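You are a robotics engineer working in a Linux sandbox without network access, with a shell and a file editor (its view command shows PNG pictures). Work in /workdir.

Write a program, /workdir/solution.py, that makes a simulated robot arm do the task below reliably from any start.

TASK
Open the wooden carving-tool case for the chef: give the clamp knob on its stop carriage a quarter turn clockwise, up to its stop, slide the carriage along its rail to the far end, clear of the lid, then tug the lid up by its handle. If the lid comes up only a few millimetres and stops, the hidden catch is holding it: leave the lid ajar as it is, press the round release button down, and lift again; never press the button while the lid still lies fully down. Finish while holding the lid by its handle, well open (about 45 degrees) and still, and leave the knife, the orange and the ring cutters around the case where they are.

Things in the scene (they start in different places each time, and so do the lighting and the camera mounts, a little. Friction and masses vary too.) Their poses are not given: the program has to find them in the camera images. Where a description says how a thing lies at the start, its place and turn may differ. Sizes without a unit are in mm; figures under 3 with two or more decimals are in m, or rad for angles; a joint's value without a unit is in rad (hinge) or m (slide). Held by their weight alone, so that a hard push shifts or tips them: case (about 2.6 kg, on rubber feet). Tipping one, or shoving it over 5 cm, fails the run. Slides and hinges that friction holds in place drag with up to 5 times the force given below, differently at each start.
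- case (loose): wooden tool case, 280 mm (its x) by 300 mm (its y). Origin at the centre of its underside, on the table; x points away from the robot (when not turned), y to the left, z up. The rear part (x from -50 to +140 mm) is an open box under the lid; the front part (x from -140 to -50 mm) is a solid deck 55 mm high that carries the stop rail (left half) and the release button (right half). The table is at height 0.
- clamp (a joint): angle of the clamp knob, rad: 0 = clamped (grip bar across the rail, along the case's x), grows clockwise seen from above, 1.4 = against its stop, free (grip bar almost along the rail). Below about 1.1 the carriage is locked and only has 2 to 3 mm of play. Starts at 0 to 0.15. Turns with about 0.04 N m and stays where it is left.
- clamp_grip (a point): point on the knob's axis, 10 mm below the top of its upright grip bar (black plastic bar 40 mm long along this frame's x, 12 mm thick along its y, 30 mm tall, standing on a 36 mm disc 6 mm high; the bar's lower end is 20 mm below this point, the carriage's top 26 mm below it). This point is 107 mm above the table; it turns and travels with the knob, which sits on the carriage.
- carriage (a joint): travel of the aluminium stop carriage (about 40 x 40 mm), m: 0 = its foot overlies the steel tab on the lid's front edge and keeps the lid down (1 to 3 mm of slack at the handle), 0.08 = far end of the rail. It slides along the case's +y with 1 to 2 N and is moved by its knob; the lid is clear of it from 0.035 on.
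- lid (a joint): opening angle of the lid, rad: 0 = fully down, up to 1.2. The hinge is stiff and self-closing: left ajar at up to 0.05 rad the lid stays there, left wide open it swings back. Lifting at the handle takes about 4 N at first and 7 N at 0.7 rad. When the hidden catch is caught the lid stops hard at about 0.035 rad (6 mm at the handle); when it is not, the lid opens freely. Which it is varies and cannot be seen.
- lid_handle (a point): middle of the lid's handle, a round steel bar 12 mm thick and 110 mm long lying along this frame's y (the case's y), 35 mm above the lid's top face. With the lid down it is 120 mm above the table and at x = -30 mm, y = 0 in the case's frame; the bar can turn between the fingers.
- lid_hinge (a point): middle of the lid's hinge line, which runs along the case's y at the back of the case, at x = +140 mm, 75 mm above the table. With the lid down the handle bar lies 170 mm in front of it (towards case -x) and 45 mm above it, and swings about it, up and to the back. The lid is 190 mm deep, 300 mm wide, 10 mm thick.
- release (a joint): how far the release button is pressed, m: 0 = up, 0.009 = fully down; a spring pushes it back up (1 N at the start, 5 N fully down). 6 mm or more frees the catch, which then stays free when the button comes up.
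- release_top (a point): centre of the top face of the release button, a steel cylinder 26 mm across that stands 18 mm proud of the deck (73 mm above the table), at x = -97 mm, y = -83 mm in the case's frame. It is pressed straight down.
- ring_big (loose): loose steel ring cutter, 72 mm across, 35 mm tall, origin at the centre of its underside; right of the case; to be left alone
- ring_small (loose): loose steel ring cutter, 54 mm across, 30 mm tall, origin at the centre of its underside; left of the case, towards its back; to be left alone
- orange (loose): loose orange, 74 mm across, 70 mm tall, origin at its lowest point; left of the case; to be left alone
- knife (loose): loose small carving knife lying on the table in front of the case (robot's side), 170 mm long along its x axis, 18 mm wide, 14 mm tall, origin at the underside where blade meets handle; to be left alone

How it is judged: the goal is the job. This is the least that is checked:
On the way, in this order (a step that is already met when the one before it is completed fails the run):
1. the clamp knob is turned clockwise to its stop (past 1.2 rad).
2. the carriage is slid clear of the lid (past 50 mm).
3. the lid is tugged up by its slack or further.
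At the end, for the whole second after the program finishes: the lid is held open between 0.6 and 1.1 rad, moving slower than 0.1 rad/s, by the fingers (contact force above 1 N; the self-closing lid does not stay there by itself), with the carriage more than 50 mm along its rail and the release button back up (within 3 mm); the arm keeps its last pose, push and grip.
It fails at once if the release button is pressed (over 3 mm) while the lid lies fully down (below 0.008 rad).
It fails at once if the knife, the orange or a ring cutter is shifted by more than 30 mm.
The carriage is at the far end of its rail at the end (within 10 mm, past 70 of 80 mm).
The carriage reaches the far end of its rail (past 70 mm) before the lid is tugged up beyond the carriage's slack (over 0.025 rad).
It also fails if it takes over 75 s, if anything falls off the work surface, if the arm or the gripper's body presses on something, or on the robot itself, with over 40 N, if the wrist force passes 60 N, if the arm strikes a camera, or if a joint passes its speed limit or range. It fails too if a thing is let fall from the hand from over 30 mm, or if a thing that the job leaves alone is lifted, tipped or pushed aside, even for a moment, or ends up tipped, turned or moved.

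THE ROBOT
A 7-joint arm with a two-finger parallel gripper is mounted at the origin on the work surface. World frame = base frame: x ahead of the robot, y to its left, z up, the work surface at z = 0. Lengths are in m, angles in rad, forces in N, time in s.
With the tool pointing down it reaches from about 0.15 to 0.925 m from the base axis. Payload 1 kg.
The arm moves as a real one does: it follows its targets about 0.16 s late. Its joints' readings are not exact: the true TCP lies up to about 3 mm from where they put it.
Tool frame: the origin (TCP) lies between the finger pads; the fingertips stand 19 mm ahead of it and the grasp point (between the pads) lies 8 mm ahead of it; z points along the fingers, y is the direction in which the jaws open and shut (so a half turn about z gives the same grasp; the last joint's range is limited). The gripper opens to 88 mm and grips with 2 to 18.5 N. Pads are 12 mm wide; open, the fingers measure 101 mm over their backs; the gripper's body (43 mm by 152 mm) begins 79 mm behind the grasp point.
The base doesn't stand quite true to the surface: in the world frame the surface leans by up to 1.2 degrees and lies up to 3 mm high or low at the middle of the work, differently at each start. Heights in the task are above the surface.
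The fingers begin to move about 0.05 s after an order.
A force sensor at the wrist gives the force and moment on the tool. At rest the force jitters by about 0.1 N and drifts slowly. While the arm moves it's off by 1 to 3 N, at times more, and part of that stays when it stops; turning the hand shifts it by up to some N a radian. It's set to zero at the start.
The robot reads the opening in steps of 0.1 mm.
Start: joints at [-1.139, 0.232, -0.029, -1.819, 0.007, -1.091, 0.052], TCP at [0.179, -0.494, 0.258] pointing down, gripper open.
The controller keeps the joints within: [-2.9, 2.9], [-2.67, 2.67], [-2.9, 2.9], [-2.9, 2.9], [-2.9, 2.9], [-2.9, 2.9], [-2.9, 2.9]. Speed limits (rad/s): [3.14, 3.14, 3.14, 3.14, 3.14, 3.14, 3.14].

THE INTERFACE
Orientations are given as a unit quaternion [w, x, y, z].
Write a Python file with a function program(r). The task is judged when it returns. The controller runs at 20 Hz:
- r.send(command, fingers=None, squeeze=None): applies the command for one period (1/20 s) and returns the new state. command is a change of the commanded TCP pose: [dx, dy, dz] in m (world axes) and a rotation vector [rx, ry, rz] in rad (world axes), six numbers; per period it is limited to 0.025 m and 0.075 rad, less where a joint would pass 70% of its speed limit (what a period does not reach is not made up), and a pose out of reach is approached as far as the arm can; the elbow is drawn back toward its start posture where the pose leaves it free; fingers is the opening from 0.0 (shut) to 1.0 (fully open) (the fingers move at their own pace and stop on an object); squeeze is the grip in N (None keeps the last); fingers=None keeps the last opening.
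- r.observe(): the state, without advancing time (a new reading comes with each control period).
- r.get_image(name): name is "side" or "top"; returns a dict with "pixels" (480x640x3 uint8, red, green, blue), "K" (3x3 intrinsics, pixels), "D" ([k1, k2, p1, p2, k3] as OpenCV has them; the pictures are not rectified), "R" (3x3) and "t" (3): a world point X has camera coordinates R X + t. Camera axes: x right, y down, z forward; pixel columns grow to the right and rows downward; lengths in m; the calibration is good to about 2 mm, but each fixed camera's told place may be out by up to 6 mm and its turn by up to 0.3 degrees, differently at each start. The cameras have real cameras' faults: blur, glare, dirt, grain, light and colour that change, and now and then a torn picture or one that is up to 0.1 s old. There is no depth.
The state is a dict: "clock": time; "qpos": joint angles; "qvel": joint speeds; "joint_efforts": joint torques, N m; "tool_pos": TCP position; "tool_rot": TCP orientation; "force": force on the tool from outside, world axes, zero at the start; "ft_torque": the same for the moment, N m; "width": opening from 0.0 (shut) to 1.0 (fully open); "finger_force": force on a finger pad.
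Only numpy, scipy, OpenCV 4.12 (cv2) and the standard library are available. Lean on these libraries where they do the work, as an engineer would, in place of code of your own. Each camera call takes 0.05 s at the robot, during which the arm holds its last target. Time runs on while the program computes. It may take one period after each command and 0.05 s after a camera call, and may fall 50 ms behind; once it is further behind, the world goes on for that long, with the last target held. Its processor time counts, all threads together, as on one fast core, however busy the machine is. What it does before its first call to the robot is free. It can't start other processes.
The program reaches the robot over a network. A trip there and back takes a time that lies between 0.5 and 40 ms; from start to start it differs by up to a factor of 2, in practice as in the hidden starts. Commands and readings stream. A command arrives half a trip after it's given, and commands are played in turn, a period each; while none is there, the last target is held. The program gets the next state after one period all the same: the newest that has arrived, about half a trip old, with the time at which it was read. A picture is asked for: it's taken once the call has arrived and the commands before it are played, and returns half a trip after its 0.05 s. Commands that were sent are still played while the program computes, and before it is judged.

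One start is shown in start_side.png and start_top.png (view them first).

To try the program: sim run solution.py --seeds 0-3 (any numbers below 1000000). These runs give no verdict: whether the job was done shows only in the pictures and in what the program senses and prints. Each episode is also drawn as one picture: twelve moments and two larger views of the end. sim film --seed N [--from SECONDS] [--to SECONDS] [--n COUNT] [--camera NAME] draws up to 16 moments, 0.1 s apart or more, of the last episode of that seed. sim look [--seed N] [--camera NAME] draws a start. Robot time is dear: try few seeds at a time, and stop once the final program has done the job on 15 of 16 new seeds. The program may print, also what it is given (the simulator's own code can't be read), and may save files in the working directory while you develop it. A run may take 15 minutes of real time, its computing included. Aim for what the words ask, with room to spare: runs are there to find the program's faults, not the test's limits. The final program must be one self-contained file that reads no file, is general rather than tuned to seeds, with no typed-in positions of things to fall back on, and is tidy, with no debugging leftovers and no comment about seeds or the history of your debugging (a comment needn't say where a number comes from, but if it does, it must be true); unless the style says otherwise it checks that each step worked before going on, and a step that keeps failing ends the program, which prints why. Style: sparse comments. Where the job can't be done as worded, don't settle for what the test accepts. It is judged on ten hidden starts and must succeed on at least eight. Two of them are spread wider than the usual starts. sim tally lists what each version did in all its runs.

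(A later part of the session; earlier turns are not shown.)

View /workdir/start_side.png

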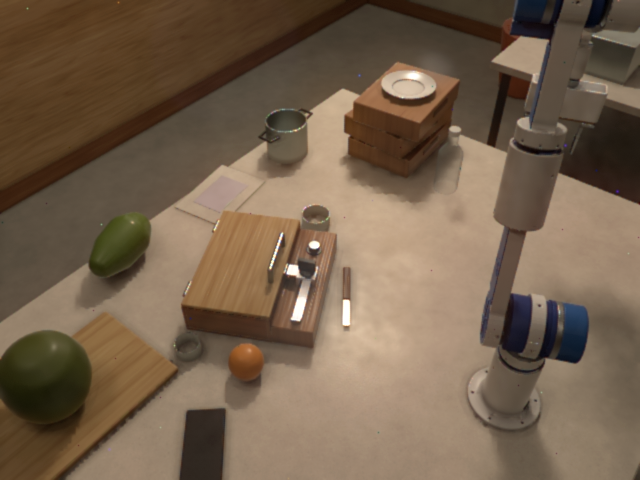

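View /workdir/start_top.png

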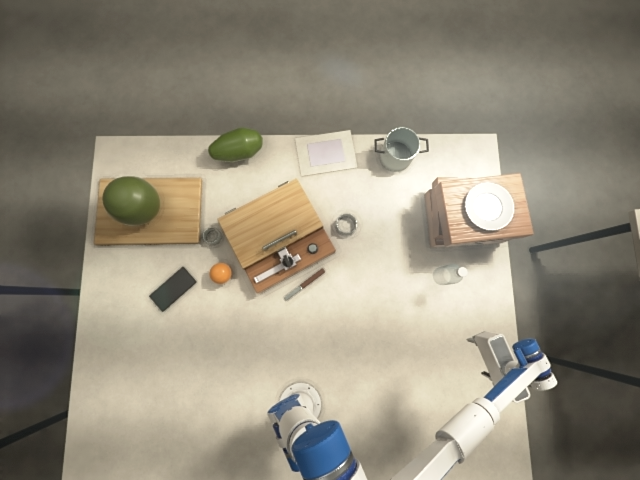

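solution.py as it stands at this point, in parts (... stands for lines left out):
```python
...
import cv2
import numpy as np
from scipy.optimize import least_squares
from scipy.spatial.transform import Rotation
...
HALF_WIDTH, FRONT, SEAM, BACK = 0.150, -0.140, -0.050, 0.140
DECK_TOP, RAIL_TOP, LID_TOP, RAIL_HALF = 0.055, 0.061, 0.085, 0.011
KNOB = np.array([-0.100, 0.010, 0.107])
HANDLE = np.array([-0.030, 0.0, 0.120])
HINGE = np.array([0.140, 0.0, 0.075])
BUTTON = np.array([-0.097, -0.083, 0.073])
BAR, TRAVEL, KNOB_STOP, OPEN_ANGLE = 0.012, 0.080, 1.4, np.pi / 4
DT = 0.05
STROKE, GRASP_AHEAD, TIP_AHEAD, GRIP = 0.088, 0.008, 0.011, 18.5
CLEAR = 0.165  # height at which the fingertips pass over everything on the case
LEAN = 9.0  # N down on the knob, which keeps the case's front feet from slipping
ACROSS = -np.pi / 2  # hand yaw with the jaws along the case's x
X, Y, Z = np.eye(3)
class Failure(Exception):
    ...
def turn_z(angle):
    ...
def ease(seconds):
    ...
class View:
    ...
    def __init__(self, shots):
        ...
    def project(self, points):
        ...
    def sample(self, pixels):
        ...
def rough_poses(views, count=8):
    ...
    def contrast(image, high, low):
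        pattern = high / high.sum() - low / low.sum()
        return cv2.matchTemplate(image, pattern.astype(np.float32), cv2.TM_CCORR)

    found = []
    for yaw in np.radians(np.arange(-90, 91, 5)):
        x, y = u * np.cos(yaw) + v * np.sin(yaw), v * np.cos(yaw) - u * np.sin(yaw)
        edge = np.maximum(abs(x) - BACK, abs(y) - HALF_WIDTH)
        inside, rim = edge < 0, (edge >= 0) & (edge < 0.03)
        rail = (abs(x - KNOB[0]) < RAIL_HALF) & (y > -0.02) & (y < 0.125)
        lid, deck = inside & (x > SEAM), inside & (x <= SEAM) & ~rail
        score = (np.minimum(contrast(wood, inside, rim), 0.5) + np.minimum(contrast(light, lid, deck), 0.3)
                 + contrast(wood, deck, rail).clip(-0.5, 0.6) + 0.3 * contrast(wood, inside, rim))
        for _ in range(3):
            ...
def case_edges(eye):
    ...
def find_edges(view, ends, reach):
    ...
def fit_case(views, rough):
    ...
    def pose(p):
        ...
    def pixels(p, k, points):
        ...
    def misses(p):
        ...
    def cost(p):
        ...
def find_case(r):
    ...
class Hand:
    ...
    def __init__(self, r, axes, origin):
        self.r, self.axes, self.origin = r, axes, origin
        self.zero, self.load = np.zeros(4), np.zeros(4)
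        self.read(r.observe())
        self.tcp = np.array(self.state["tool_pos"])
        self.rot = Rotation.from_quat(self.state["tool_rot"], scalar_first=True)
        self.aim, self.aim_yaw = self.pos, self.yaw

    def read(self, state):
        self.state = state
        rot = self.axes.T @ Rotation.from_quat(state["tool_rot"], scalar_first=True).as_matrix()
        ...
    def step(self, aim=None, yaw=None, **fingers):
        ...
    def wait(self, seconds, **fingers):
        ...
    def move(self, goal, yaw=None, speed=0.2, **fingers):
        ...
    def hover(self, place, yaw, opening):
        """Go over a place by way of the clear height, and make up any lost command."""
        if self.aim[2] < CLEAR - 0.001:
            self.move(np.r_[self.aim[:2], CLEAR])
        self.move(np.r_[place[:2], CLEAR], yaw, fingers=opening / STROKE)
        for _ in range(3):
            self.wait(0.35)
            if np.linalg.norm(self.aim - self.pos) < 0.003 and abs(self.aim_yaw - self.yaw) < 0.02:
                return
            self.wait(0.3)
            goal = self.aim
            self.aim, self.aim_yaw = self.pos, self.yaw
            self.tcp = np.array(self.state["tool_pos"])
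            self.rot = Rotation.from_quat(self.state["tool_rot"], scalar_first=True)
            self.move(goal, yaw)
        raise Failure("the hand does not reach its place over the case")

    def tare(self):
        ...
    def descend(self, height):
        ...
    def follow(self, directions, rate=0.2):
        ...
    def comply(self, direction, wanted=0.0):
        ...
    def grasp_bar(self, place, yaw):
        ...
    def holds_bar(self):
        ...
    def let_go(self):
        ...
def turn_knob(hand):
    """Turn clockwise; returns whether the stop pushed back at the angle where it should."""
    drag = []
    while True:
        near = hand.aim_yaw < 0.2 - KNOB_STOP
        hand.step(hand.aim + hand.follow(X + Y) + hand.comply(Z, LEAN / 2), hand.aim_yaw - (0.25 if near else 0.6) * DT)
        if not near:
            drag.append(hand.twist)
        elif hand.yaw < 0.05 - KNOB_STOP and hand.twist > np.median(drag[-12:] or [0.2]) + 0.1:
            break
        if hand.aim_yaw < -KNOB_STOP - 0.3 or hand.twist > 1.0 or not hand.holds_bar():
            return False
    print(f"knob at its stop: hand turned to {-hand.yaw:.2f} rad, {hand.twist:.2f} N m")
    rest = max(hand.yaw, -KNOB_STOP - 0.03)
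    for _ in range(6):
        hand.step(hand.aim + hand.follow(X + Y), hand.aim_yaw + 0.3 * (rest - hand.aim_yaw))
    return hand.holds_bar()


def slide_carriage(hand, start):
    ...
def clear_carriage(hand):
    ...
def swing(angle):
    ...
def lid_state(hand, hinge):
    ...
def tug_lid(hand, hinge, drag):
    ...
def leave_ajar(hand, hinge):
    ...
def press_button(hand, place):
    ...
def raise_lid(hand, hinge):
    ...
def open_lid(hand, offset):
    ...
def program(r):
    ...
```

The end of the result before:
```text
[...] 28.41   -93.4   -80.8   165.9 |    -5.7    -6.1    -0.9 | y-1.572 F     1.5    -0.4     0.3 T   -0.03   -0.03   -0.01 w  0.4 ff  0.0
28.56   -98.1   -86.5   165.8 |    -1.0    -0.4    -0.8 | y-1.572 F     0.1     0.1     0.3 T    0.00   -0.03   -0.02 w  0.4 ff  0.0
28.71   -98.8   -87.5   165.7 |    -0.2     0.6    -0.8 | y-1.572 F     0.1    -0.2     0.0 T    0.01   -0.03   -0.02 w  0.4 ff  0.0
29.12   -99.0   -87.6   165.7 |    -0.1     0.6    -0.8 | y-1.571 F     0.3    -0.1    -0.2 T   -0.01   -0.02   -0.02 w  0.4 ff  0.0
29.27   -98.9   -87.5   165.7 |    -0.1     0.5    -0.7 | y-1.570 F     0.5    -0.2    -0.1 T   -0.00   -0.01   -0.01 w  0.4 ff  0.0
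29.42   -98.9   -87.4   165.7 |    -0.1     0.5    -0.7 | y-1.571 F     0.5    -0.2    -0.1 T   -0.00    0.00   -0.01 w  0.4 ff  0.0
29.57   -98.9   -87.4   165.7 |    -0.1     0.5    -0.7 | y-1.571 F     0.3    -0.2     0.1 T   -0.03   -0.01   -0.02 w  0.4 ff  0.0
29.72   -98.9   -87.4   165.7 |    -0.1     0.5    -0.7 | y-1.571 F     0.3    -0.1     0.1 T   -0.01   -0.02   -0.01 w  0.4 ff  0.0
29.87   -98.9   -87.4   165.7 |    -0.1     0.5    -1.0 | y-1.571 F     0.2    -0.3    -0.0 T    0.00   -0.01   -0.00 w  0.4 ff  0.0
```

```bash
cd /workdir; python3 - <<'E'
s=open('solution.py').read()
s=s.replace("self.rgb","rgb")
s=s.replace('''        self.read(r.observe())
        self.tcp = np.array(self.state["tool_pos"])
        self.rot = Rotation.from_quat(self.state["tool_rot"], scalar_first=True)
        self.aim, self.aim_yaw = self.pos, self.yaw
''','''        self.read(r.observe())
        self.aim_here()

    def aim_here(self):
        self.tcp = np.array(self.state["tool_pos"])
        self.rot = Rotation.from_quat(self.state["tool_rot"], scalar_first=True)
        self.aim, self.aim_yaw = self.pos, self.yaw
''')
s=s.replace('''            self.aim, self.aim_yaw = self.pos, self.yaw
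            self.tcp = np.array(self.state["tool_pos"])
            self.rot = Rotation.from_quat(self.state["tool_rot"], scalar_first=True)
''','''            self.aim_here()
''')
s=s.replace('''        score = (np.minimum(contrast(wood, inside, rim), 0.5) + np.minimum(contrast(light, lid, deck), 0.3)
                 + contrast(wood, deck, rail).clip(-0.5, 0.6) + 0.3 * contrast(wood, inside, rim))
''','''        outline = contrast(wood, inside, rim)
        score = (np.minimum(outline, 0.5) + 0.3 * outline + np.minimum(contrast(light, lid, deck), 0.3)
                 + contrast(wood, deck, rail).clip(-0.5, 0.6))
''')
s=s.replace('''        hand.step(hand.aim + hand.follow(X + Y) + hand.comply(Z, LEAN / 2), hand.aim_yaw - (0.25 if near else 0.6) * DT)
''','''        turn = (0.25 if near else 0.6) * DT
        hand.step(hand.aim + hand.follow(X + Y) + hand.comply(Z, LEAN / 2), hand.aim_yaw - turn)
''')
open('solution.py','w').write(s)
E
sed -n 140,420p solution.py; sim run solution.py --seeds 100-105
```

```text
    spread = np.r_[0.003, 0.01, 0.01, [0.004] * 3 * len(views)]
    p = np.r_[rough, np.zeros(len(spread))]
    pieces = [case_edges((v.eye - [p[0], p[1], 0]) @ turn_z(p[2])) for v in views]
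    for reach in (8, 5, 3, 2):
        seen = [find_edges(v, pixels(p, k, pieces[k]), reach) for k, v in enumerate(views)]
        p = least_squares(cost, p, x_scale=0.01, max_nfev=12).x
    share = np.mean([np.mean((abs(m) < 1.0) & (s[2] > 0.03)) for m, s in zip(misses(p), seen)])
    return share, *pose(p)


def find_case(r):
    for _ in range(3):
        views = [View([r.get_image(name) for _ in range(3)]) for name in ("top", "side")]
        share, axes, origin = max((fit_case(views, p) for p in rough_poses(views)), key=lambda fit: fit[0])
        if share > 0.5:
            print(f"case at {origin.round(3)}, turned {np.arctan2(axes[1, 0], axes[0, 0]):.2f}, edges {share:.0%}")
            return axes, origin
    raise Failure("the case was not found in the pictures")


class Hand:
    """The downward-pointing hand; places are those of the grasp point in the case's frame."""

    def __init__(self, r, axes, origin):
        self.r, self.axes, self.origin = r, axes, origin
        self.zero, self.load = np.zeros(4), np.zeros(4)
        self.read(r.observe())
        self.aim_here()

    def aim_here(self):
        self.tcp = np.array(self.state["tool_pos"])
        self.rot = Rotation.from_quat(self.state["tool_rot"], scalar_first=True)
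        self.aim, self.aim_yaw = self.pos, self.yaw

    def read(self, state):
        self.state = state
        rot = self.axes.T @ Rotation.from_quat(state["tool_rot"], scalar_first=True).as_matrix()
        self.pos = (state["tool_pos"] - self.origin) @ self.axes + GRASP_AHEAD * rot[:, 2]
        self.yaw = np.arctan2(rot[1, 0], rot[0, 0])
        self.width = state["width"] * STROKE
        load = np.r_[state["force"] @ self.axes, state["ft_torque"] @ self.axes[:, 2]]
        self.load, self.rise = load, (load - self.load)[:3]
        self.force, self.twist = (self.load - self.zero)[:3], (self.load - self.zero)[3]

    def step(self, aim=None, yaw=None, **fingers):
        self.aim = self.aim if aim is None else np.array(aim)
        self.aim_yaw = self.aim_yaw if yaw is None else yaw
        tcp = self.origin + self.axes @ (self.aim + GRASP_AHEAD * Z)
        rot = Rotation.from_matrix(self.axes @ turn_z(self.aim_yaw) @ np.diag([1.0, -1.0, -1.0]))
        self.read(self.r.send(np.r_[tcp - self.tcp, (rot * self.rot.inv()).as_rotvec()], **fingers))
        self.tcp, self.rot = tcp, rot
        if np.linalg.norm(self.force) > 35:
            self.r.send(np.r_[self.state["tool_pos"] - tcp, np.zeros(3)])
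            raise Failure(f"unexpected force of {np.linalg.norm(self.force):.0f} N on the hand")

    def wait(self, seconds, **fingers):
        for _ in range(round(seconds / DT)):
            self.step(**fingers)

    def move(self, goal, yaw=None, speed=0.2, **fingers):
        start, start_yaw = self.aim, self.aim_yaw
        turn = 0.0 if yaw is None else yaw - start_yaw
        for u in ease(0.3 + max(np.linalg.norm(goal - start) / speed, abs(turn) / 0.8)):
            self.step(start + u * (goal - start), start_yaw + u * turn, **fingers)

    def hover(self, place, yaw, opening):
        """Go over a place by way of the clear height, and make up any lost command."""
        if self.aim[2] < CLEAR - 0.001:
            self.move(np.r_[self.aim[:2], CLEAR])
        self.move(np.r_[place[:2], CLEAR], yaw, fingers=opening / STROKE)
        for _ in range(3):
            self.wait(0.35)
            if np.linalg.norm(self.aim - self.pos) < 0.003 and abs(self.aim_yaw - self.yaw) < 0.02:
                return
            self.wait(0.3)
            goal = self.aim
            self.aim_here()
            self.move(goal, yaw)
        raise Failure("the hand does not reach its place over the case")

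    def tare(self):
        loads = []
        for _ in range(4):
            self.step()
            loads.append(self.load)
        self.zero = np.mean(loads, axis=0)

    def descend(self, height):
        """Go straight down; stops and returns False on meeting something."""
        self.tare()
        start = self.aim
        for u in np.r_[ease(0.3 + (start[2] - height) / 0.06), np.ones(5)]:
            self.step(start + u * (height - start[2]) * Z)
            if self.force[2] > 8:
                self.move(self.pos + 0.005 * Z)
                return False
        return True

    def follow(self, directions, rate=0.2):
        """A step of the aim toward where the hand really is, along the given case axes."""
        return rate * directions * (self.pos - self.aim)

    def comply(self, direction, wanted=0.0):
        """A step of the aim that brings the force on the hand along a direction toward the wanted one."""
        give = 0.00022 - 0.00012 * direction[2] ** 2  # m/N; the arm is stiffer up and down
        error = np.clip(self.force @ direction - wanted, -8, 8)
        return give * (3.5 * error * DT + self.rise @ direction) * direction

    def grasp_bar(self, place, yaw):
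        """Grip a 12 mm bar from above, letting the jaws centre the hand on it."""
        jaws = turn_z(yaw) @ Y
        for opening in (0.045, 0.060):
            self.hover(place, yaw, opening)
            if self.descend(place[2]):
                self.tare()
                self.wait(0.4, fingers=0.0, squeeze=5.0)
                for _ in range(8):
                    self.step(self.aim + self.follow(X + Y, 0.25))
                for _ in range(12):
                    self.step(self.aim + self.comply(jaws) + self.comply(Z), squeeze=GRIP)
                if self.holds_bar():
                    return True
            self.let_go()
        return False

    def holds_bar(self):
        return 0.7 * BAR < self.width < 1.5 * BAR and self.state["finger_force"] > 3

    def let_go(self):
        self.wait(0.45, fingers=0.045 / STROKE)


def turn_knob(hand):
    """Turn clockwise; returns whether the stop pushed back at the angle where it should."""
    drag = []
    while True:
        near = hand.aim_yaw < 0.2 - KNOB_STOP
        turn = (0.25 if near else 0.6) * DT
        hand.step(hand.aim + hand.follow(X + Y) + hand.comply(Z, LEAN / 2), hand.aim_yaw - turn)
        if not near:
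            drag.append(hand.twist)
        elif hand.yaw < 0.05 - KNOB_STOP and hand.twist > np.median(drag[-12:] or [0.2]) + 0.1:
            break
        if hand.aim_yaw < -KNOB_STOP - 0.3 or hand.twist > 1.0 or not hand.holds_bar():
            return False
    print(f"knob at its stop: hand turned to {-hand.yaw:.2f} rad, {hand.twist:.2f} N m")
    rest = max(hand.yaw, -KNOB_STOP - 0.03)
    for _ in range(6):
        hand.step(hand.aim + hand.follow(X + Y), hand.aim_yaw + 0.3 * (rest - hand.aim_yaw))
    return hand.holds_bar()


def slide_carriage(hand, start):
    """Slide along the rail; returns whether its end pushed back at the place where it should."""
    for _ in range(12):
        hand.step(hand.aim + hand.comply(Z, LEAN))
    drag, speed, arrived = [], 0.0, False
    while hand.holds_bar() and hand.pos[1] - start < TRAVEL + 0.01 and not arrived and -hand.force[1] < 19:
        speed += np.clip((0.008 if hand.aim[1] - start > TRAVEL - 0.012 else 0.025) - speed, -0.002, 0.0012)
        hand.step(hand.aim + hand.follow(X, 0.1) + hand.comply(Z, LEAN) + speed * DT * Y)
        push, gone = -hand.force[1], hand.pos[1] - start
        if gone < TRAVEL - 0.01:
            drag.append(push)
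        else:
            arrived = push > np.median(drag[-20:] or [10.0]) + 3.5
    print(f"carriage slid {1000 * (hand.pos[1] - start):.0f} mm, last push {-hand.force[1]:.1f} N")
    for _ in range(10):
        hand.step(hand.aim + hand.follow(X + Y, 0.3) + hand.comply(Z, 2.0))
    return arrived


def clear_carriage(hand):
    """Unclamp and slide the carriage; returns how far the case is from where the cameras put it."""
    grip, yaw, gone = KNOB + 0.002 * Z, -0.075, 0.0
    hand.move(np.r_[grip[:2], hand.aim[2]], yaw, speed=0.25)
    for attempt in range(3):
        if not hand.grasp_bar(grip, yaw):
            raise Failure("could not grip the clamp knob")
        if attempt == 0:
            home = hand.pos[1]
        turned = turn_knob(hand)
        start = hand.pos[1] - gone
        done = turned and slide_carriage(hand, start)
        gone, yaw = hand.pos[1] - start, max(hand.yaw, -KNOB_STOP)
        grip = np.r_[hand.pos[0], home + gone, grip[2]]
        hand.let_go()
        if done:
            return (grip - KNOB - TRAVEL * Y) * (X + Y)
        gone = min(gone, TRAVEL - 0.005)
    raise Failure("the carriage does not reach the rail's end" if turned else "the knob does not reach its stop")


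def swing(angle):
    """The handle's place relative to the hinge."""
    return Rotation.from_rotvec(angle * Y).apply(HANDLE - HINGE)


def lid_state(hand, hinge):
    """The lid's angle as the hand has it, and the handle's outward and opening directions."""
    if not hand.holds_bar():
        raise Failure("the handle slipped out of the fingers")
    arm, shut = hand.pos - hinge, swing(0.0)
    angle = np.arctan2(arm[2], -arm[0]) - np.arctan2(shut[2], -shut[0])
    outward = swing(angle) / np.linalg.norm(shut)
    return angle, outward, np.cross(Y, outward)


def tug_lid(hand, hinge, drag):
    """Pull little harder than the hinge drags, so as not to lift the case; returns whether the lid is free.

    The pulls felt while the lid rises short of the catch are added to drag.
    """
    angles, pulls = [], []
    for _ in range(round(9 / DT)):
        angle, outward, opening = lid_state(hand, hinge)
        pull = -hand.force @ opening
        angles.append(angle)
        pulls.append(pull)
        if angle > 0.075:
            return True
        if 0.01 < angle < 0.024:
            drag.append(pull)
        limit = min(np.median(drag) + 5.5, 17.0) if drag else 17.0
        if len(pulls) > 8 and min(pulls[-8:]) > limit - 2 and angle - angles[-8] < 0.002 and angle > 0.02:
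            print(f"lid stops at {angle:.3f} rad under {pull:.1f} N")
            return False
        rising = pull < limit - 3.5
        ahead = 0.004 * DT if rising else min(hand.comply(opening, -limit) @ opening, 0.004 * DT)
        hand.step(hand.aim + ahead * opening + hand.comply(outward))
    raise Failure(f"the lid neither opens nor stops ajar ({angle:.3f} rad under {pull:.0f} N)")


def leave_ajar(hand, hinge):
    """Ease the pull and let go without pushing the lid down; returns its angle."""
    for _ in range(12):
        _, outward, opening = lid_state(hand, hinge)
        hand.step(hand.aim + hand.comply(opening, -5.0) + hand.comply(outward))
    angle = lid_state(hand, hinge)[0]
    hand.let_go()
    if not 0.018 < angle < 0.055:
        raise Failure(f"the lid will not stay ajar at {angle:.3f} rad, so the button must not be pressed")
    return angle


def press_button(hand, place):
    """Press to the bottom with shut fingers; returns whether a sprung stroke was felt."""
    hand.hover(place, ACROSS, 0.0)
    top = place[2] + TIP_AHEAD
    if not hand.descend(top + 0.009):
        return False
    hand.tare()
    untouched = hand.pos[2]
    while hand.force[2] < 8 and hand.aim[2] > top - 0.024:
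        hand.step(hand.aim - (0.009 if hand.force[2] < 3.5 else 0.005) * DT * Z)
        if hand.force[2] < 1.2:
            untouched = hand.pos[2]
    hand.wait(0.3)
    stroke = untouched - hand.pos[2]
    print(f"button pressed {1000 * stroke:.1f} mm with {hand.force[2]:.1f} N")
    return stroke > 0.005


def raise_lid(hand, hinge):
    start = lid_state(hand, hinge)[0]
    centre = hand.aim - swing(start)
    for u in np.r_[ease(3.5), np.ones(10)]:
        centre = centre + hand.comply(lid_state(hand, hinge)[1])
        hand.step(centre + swing(start + u * (OPEN_ANGLE - start)))
    hand.wait(1.0)
    angle, _, opening = lid_state(hand, hinge)
    if abs(angle - OPEN_ANGLE) > 0.12:
        raise Failure(f"the lid is not well open ({angle:.2f} rad)")
    print(f"lid held at {angle:.2f} rad with {-hand.force @ opening:.1f} N")


def open_lid(hand, offset):
    angle, drag = 0.0, []
    for presses in range(3):
        if not hand.grasp_bar(HINGE + swing(angle) + offset - 0.002 * Z, ACROSS):
            raise Failure("could not grip the lid's handle")
        hinge = hand.pos - swing(angle)
seed 100: ran (34.0 s, 1.03 s of it while the program computed)
  peaks (forces smoothed over 0.04 s; joint_speed as a share of its limit): {'wrist_N': 13.31, 'joint_speed': 0.17}
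  printed:
    case at [ 0.605  0.023 -0.003], turned 0.03, edges 87%
    knob at its stop: hand turned to 1.41 rad, 0.21 N m
    carriage slid 80 mm, last push 5.2 N
    lid held at 0.78 rad with 7.6 N
seed 101: ran (47.6 s, 0.98 s of it while the program computed)
  peaks (forces smoothed over 0.04 s; joint_speed as a share of its limit): {'wrist_N': 13.06, 'joint_speed': 0.2}
  printed:
    case at [ 0.645 -0.029  0.001], turned 0.06, edges 91%
    knob at its stop: hand turned to 1.43 rad, 0.25 N m
    carriage slid 81 mm, last push 8.1 N
    lid stops at 0.034 rad under 10.8 N
    button pressed 7.4 mm with 9.7 N
    lid held at 0.78 rad with 7.8 N
seed 102: ran (33.26 s, 0.99 s of it while the program computed)
  peaks (forces smoothed over 0.04 s; joint_speed as a share of its limit): {'wrist_N': 13.8, 'joint_speed': 0.18}
  printed:
    case at [ 0.522 -0.018  0.   ], turned -0.13, edges 93%
    knob at its stop: hand turned to 1.45 rad, 0.32 N m
    carriage slid 80 mm, last push 6.5 N
    lid held at 0.77 rad with 7.3 N
seed 103: ran (33.23 s, 0.97 s of it while the program computed)
  peaks (forces smoothed over 0.04 s; joint_speed as a share of its limit): {'wrist_N': 14.3, 'joint_speed': 0.18}
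  printed:
    case at [ 0.539  0.039 -0.002], turned 0.37, edges 90%
    knob at its stop: hand turned to 1.48 rad, 0.23 N m
    carriage slid 78 mm, last push 10.2 N
    lid held at 0.77 rad with 6.8 N
seed 104: ran (46.53 s, 0.93 s of it while the program computed)
  peaks (forces smoothed over 0.04 s; joint_speed as a share of its limit): {'wrist_N': 13.93, 'joint_speed': 0.18}
  printed:
    case at [ 0.611 -0.005 -0.002], turned 0.01, edges 91%
    knob at its stop: hand turned to 1.43 rad, 0.26 N m
    carriage slid 79 mm, last push 7.4 N
    lid stops at 0.034 rad under 10.2 N
    button pressed 7.5 mm with 10.7 N
    lid held at 0.78 rad with 7.9 N
seed 105: ran (33.0 s, 0.97 s of it while the program computed)
  peaks (forces smoothed over 0.04 s; joint_speed as a share of its limit): {'wrist_N': 13.92, 'joint_speed': 0.18}
  printed:
    case at [ 0.529 -0.08  -0.001], turned 0.03, edges 97%
    knob at its stop: hand turned to 1.47 rad, 0.28 N m
    carriage slid 80 mm, last push 8.3 N
    lid held at 0.78 rad with 7.7 N
seed 100 drawn, picture: /workdir/pics/film_26_100.png
seed 101 drawn, picture: /workdir/pics/film_26_101.png
seed 102 drawn, picture: /workdir/pics/film_26_102.png
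seed 103 drawn, picture: /workdir/pics/film_26_103.png
seed 104 drawn, picture: /workdir/pics/film_26_104.png
seed 105 drawn, picture: /workdir/pics/film_26_105.png
6 run
```

```bash
cd /workdir; sim run solution.py --seeds 106-110 | grep -v drawn; sim run solution.py --seeds 111-115 | grep -v drawn; python3 - <<'E'
import cv2,glob,numpy as np
for k,rg in enumerate((range(100,108),range(108,116))):
    t=[]
    for s in rg:
        im=cv2.imread(glob.glob(f'pics/film_*_{s}.png')[0])
        a=cv2.resize(im[60:200,40:220],(450,350),interpolation=cv2.INTER_CUBIC)
        b=cv2.resize(im[675+120:675+400,680:1040],(450,350),interpolation=cv2.INTER_CUBIC)
        cv2.putText(a,str(s),(5,25),0,.8,(0,255,255),2);t.append(np.hstack([a,b]))
    cv2.imwrite(f'e{k}.png',np.vstack([np.hstack(t[i:i+2]) for i in range(0,8,2)]))
E
```

View /workdir/e0.png

View /workdir/e1.png

```text
seed 106: ran (33.52 s, 1.0 s of it while the program computed)
  peaks (forces smoothed over 0.04 s; joint_speed as a share of its limit): {'wrist_N': 14.77, 'joint_speed': 0.18}
  printed:
    case at [ 0.521 -0.068 -0.   ], turned -0.07, edges 86%
    knob at its stop: hand turned to 1.44 rad, 0.27 N m
    carriage slid 81 mm, last push 9.5 N
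    lid held at 0.77 rad with 7.0 N
seed 107: ran (33.09 s, 0.99 s of it while the program computed)
  peaks (forces smoothed over 0.04 s; joint_speed as a share of its limit): {'wrist_N': 11.69, 'joint_speed': 0.17}
  printed:
    case at [ 0.549 -0.096 -0.003], turned 0.11, edges 82%
    knob at its stop: hand turned to 1.43 rad, 0.21 N m
    carriage slid 80 mm, last push 7.2 N
    lid held at 0.78 rad with 7.2 N
seed 108: ran (45.95 s, 0.93 s of it while the program computed)
  peaks (forces smoothed over 0.04 s; joint_speed as a share of its limit): {'wrist_N': 15.61, 'joint_speed': 0.17}
  printed:
    case at [ 0.58   0.047 -0.   ], turned -0.38, edges 93%
    knob at its stop: hand turned to 1.50 rad, 0.34 N m
    carriage slid 76 mm, last push 6.5 N
    lid stops at 0.034 rad under 10.5 N
    button pressed 7.8 mm with 11.2 N
    lid held at 0.78 rad with 7.2 N
seed 109: ran (34.57 s, 1.0 s of it while the program computed)
  peaks (forces smoothed over 0.04 s; joint_speed as a share of its limit): {'wrist_N': 14.28, 'joint_speed': 0.17}
  printed:
    case at [ 0.61   0.066 -0.002], turned -0.10, edges 89%
    knob at its stop: hand turned to 1.48 rad, 0.33 N m
    carriage slid 81 mm, last push 5.6 N
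    lid held at 0.77 rad with 7.4 N
seed 110: ran (48.12 s, 0.93 s of it while the program computed)
  peaks (forces smoothed over 0.04 s; joint_speed as a share of its limit): {'wrist_N': 14.84, 'joint_speed': 0.18}
  printed:
    case at [ 0.631 -0.003  0.003], turned 0.00, edges 74%
    knob at its stop: hand turned to 1.44 rad, 0.31 N m
    carriage slid 81 mm, last push 10.8 N
    lid stops at 0.034 rad under 10.3 N
    button pressed 8.9 mm with 10.2 N
    lid held at 0.78 rad with 7.0 N
5 run
seed 111: ran (33.67 s, 1.03 s of it while the program computed)
  peaks (forces smoothed over 0.04 s; joint_speed as a share of its limit): {'wrist_N': 12.6, 'joint_speed': 0.17}
  printed:
    case at [ 0.582 -0.006  0.   ], turned -0.03, edges 83%
    knob at its stop: hand turned to 1.48 rad, 0.31 N m
    carriage slid 80 mm, last push 7.4 N
    lid held at 0.78 rad with 7.3 N
seed 112: ran (47.08 s, 1.01 s of it while the program computed)
  peaks (forces smoothed over 0.04 s; joint_speed as a share of its limit): {'wrist_N': 13.43, 'joint_speed': 0.18}
  printed:
    case at [0.519 0.051 0.   ], turned 0.03, edges 85%
    knob at its stop: hand turned to 1.44 rad, 0.24 N m
    carriage slid 80 mm, last push 7.7 N
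    lid stops at 0.035 rad under 10.6 N
    button pressed 8.3 mm with 10.4 N
    lid held at 0.78 rad with 7.0 N
seed 113: ran (32.77 s, 0.96 s of it while the program computed)
  peaks (forces smoothed over 0.04 s; joint_speed as a share of its limit): {'wrist_N': 13.41, 'joint_speed': 0.17}
  printed:
    case at [ 0.536 -0.163 -0.001], turned -0.18, edges 90%
    knob at its stop: hand turned to 1.42 rad, 0.36 N m
    carriage slid 77 mm, last push 6.6 N
    lid held at 0.78 rad with 7.5 N
seed 114: ran (33.74 s, 0.98 s of it while the program computed)
  peaks (forces smoothed over 0.04 s; joint_speed as a share of its limit): {'wrist_N': 14.08, 'joint_speed': 0.18}
  printed:
    case at [ 0.6   -0.173 -0.001], turned -0.03, edges 88%
    knob at its stop: hand turned to 1.41 rad, 0.21 N m
    carriage slid 81 mm, last push 10.1 N
    lid held at 0.78 rad with 7.8 N
seed 115: ran (46.8 s, 0.97 s of it while the program computed)
  peaks (forces smoothed over 0.04 s; joint_speed as a share of its limit): {'wrist_N': 13.66, 'joint_speed': 0.17}
  printed:
    case at [ 0.588 -0.1   -0.002], turned -0.24, edges 98%
    knob at its stop: hand turned to 1.49 rad, 0.36 N m
    carriage slid 81 mm, last push 6.4 N
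    lid stops at 0.035 rad under 10.5 N
    button pressed 8.7 mm with 10.6 N
    lid held at 0.78 rad with 7.3 N
5 run
```

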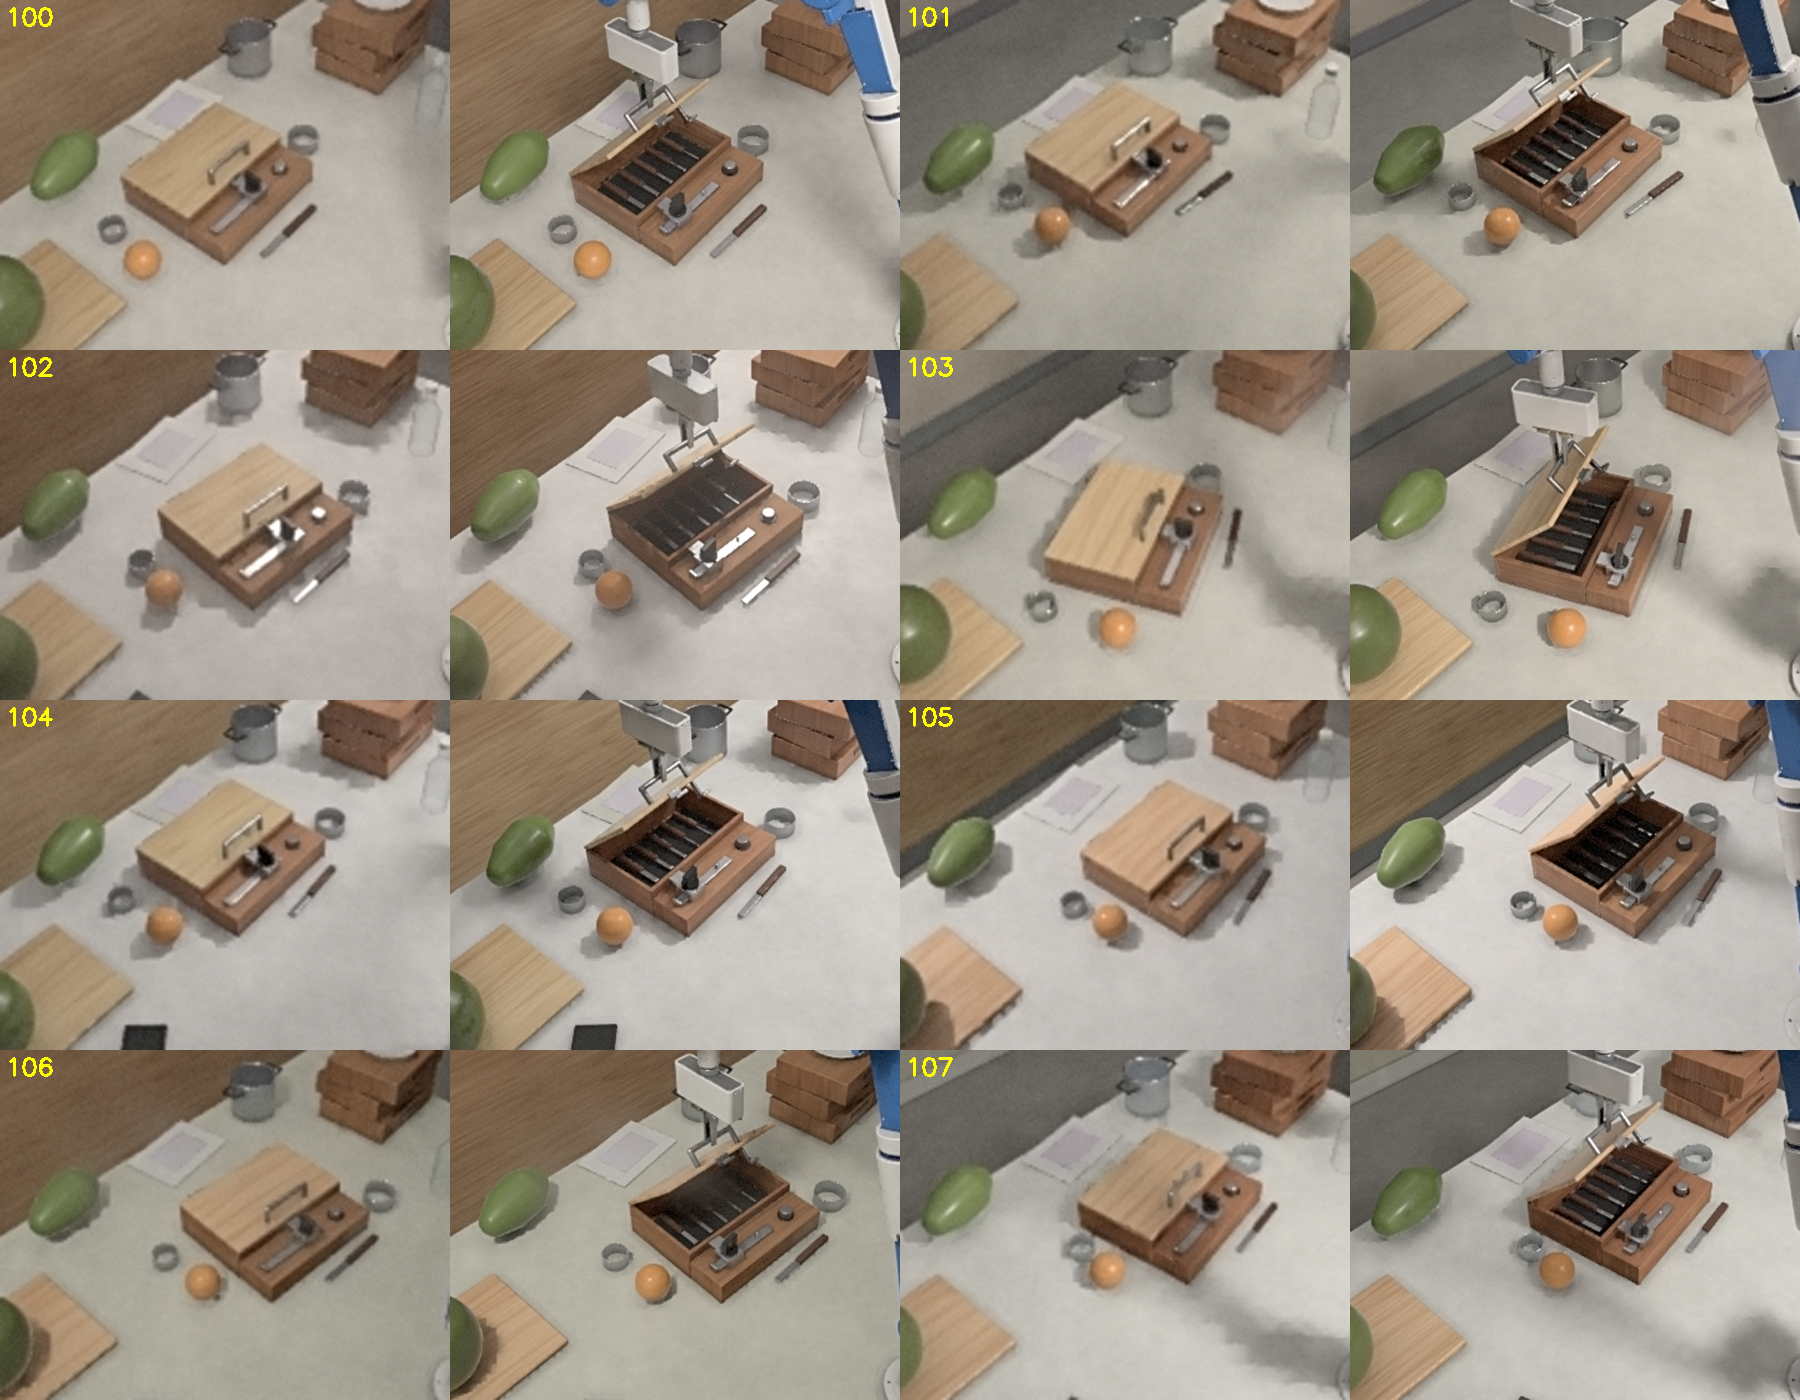

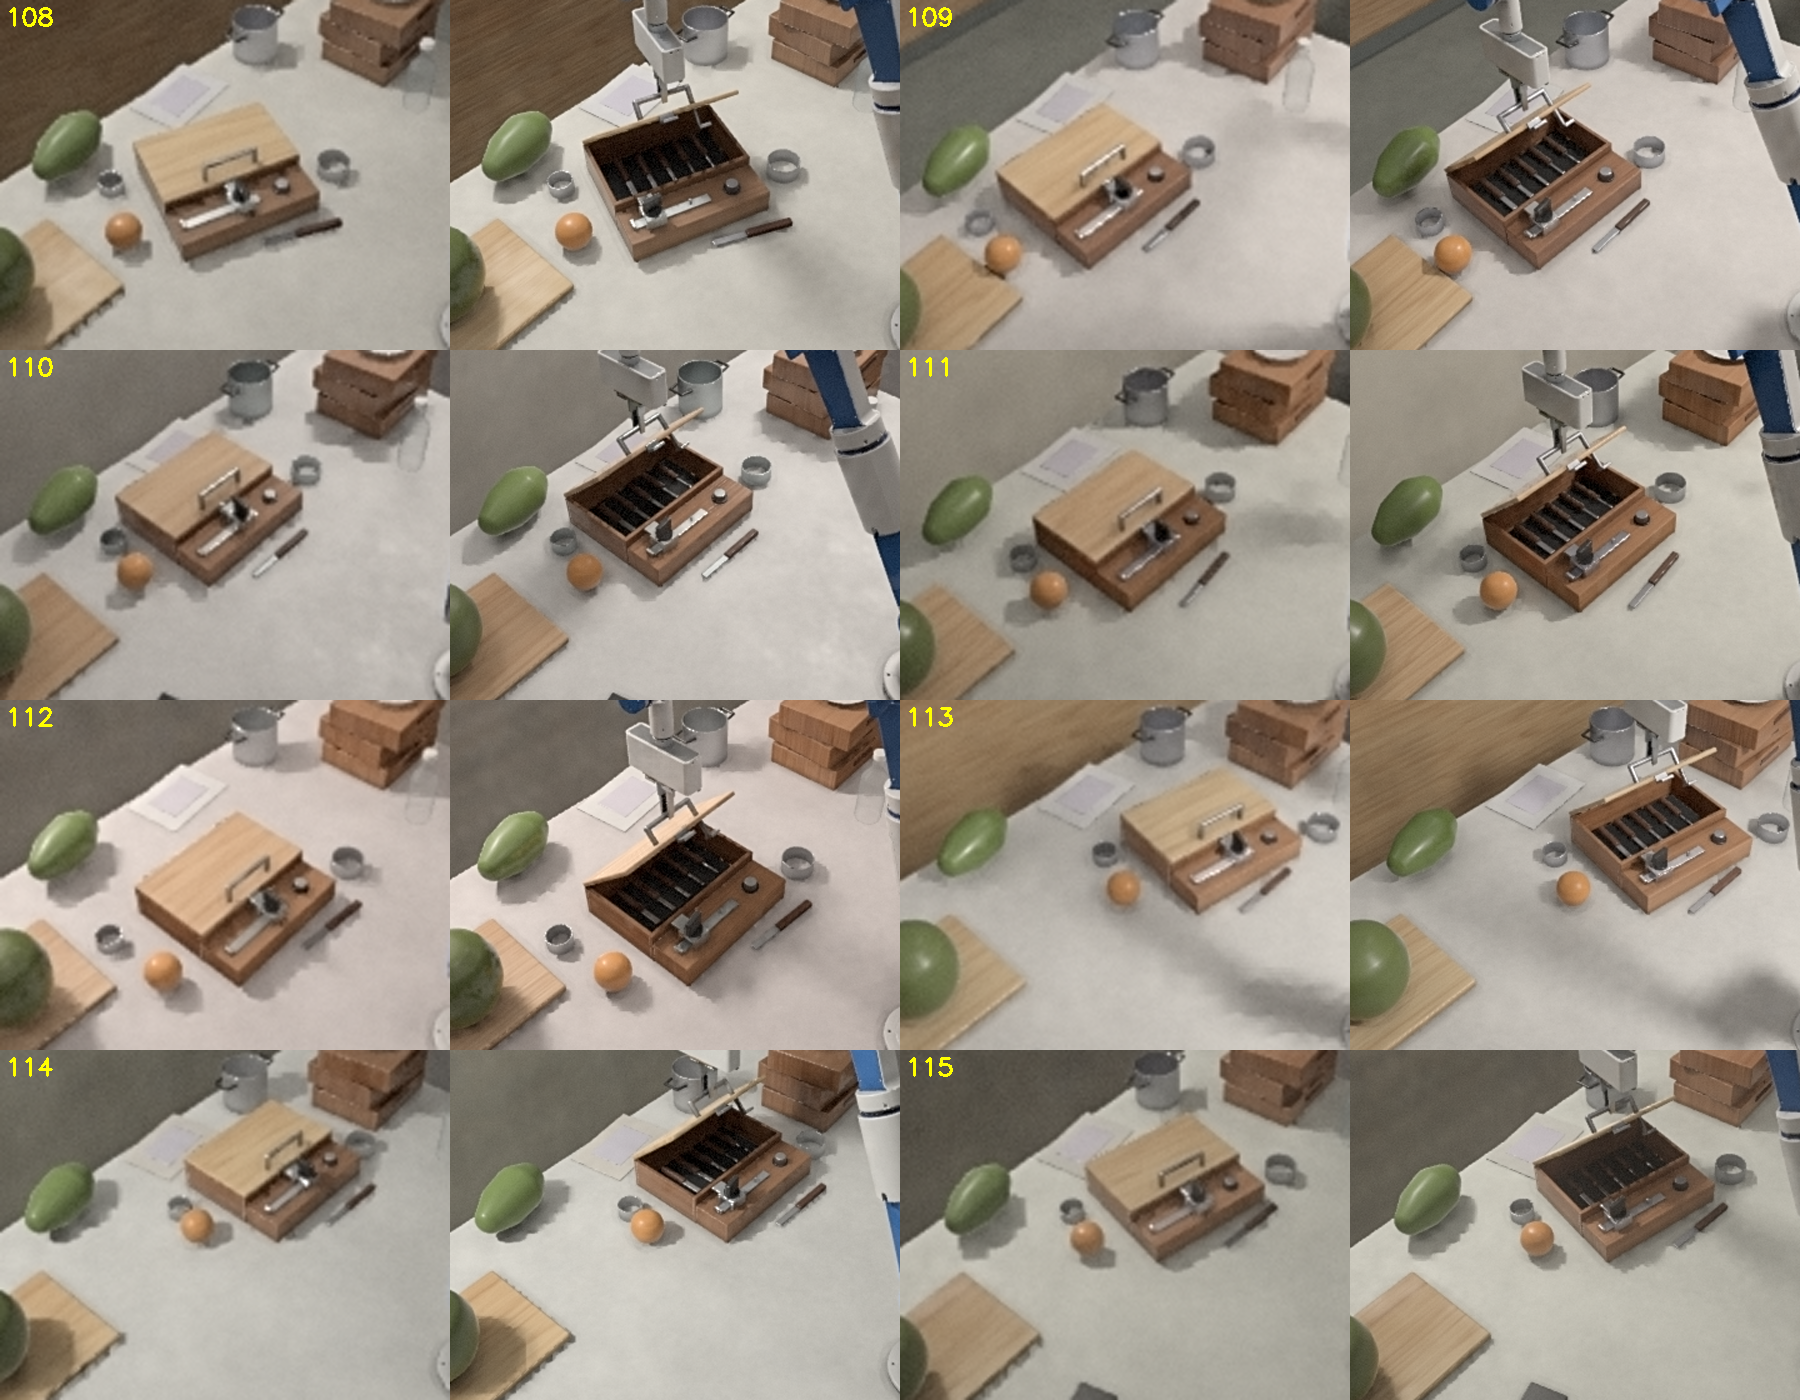

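```bash
cd /workdir; sim tally | cut -c1-200 | tail -30; tail -22 solution.py; grep -nE "open\(|seed|DBG|pickle" solution.py
```

```text
version 1, cap.py: 8 runs, on seeds 0-7; peak wrist force 0 N, highest fall 0 mm, largest shift of a thing to be left alone 0 mm
version 2, exp.py: 1 runs, on seeds 1; peak wrist force 11 N, highest fall 0 mm, largest shift of a thing to be left alone 0 mm
version 3, dev.py: 2 runs, on seeds 0-1; peak wrist force 16 N, highest fall 0 mm, largest shift of a thing to be left alone 0 mm
version 4, dev.py: 6 runs, on seeds 2-7; peak wrist force 16 N, highest fall 0 mm, largest shift of a thing to be left alone 29 mm
version 5, dev.py: 3 runs, on seeds 3-5; peak wrist force 14 N, highest fall 0 mm, largest shift of a thing to be left alone 0 mm
version 6, solution.py as it stands: 16 runs, on seeds 100-115; peak wrist force 16 N, highest fall 0 mm, largest shift of a thing to be left alone 0 mm


def open_lid(hand, offset):
    angle, drag = 0.0, []
    for presses in range(3):
        if not hand.grasp_bar(HINGE + swing(angle) + offset - 0.002 * Z, ACROSS):
            raise Failure("could not grip the lid's handle")
        hinge = hand.pos - swing(angle)
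        if tug_lid(hand, hinge, drag):
            return raise_lid(hand, hinge)
        angle = leave_ajar(hand, hinge)
        if presses < 2 and not any(press_button(hand, BUTTON + offset) for _ in range(2)):
            raise Failure("the release button does not go down")
    raise Failure("the catch still holds the lid")


def program(r):
    try:
        hand = Hand(r, *find_case(r))
        open_lid(hand, clear_carriage(hand))
    except Failure as reason:
        print("stopped:", reason)
```

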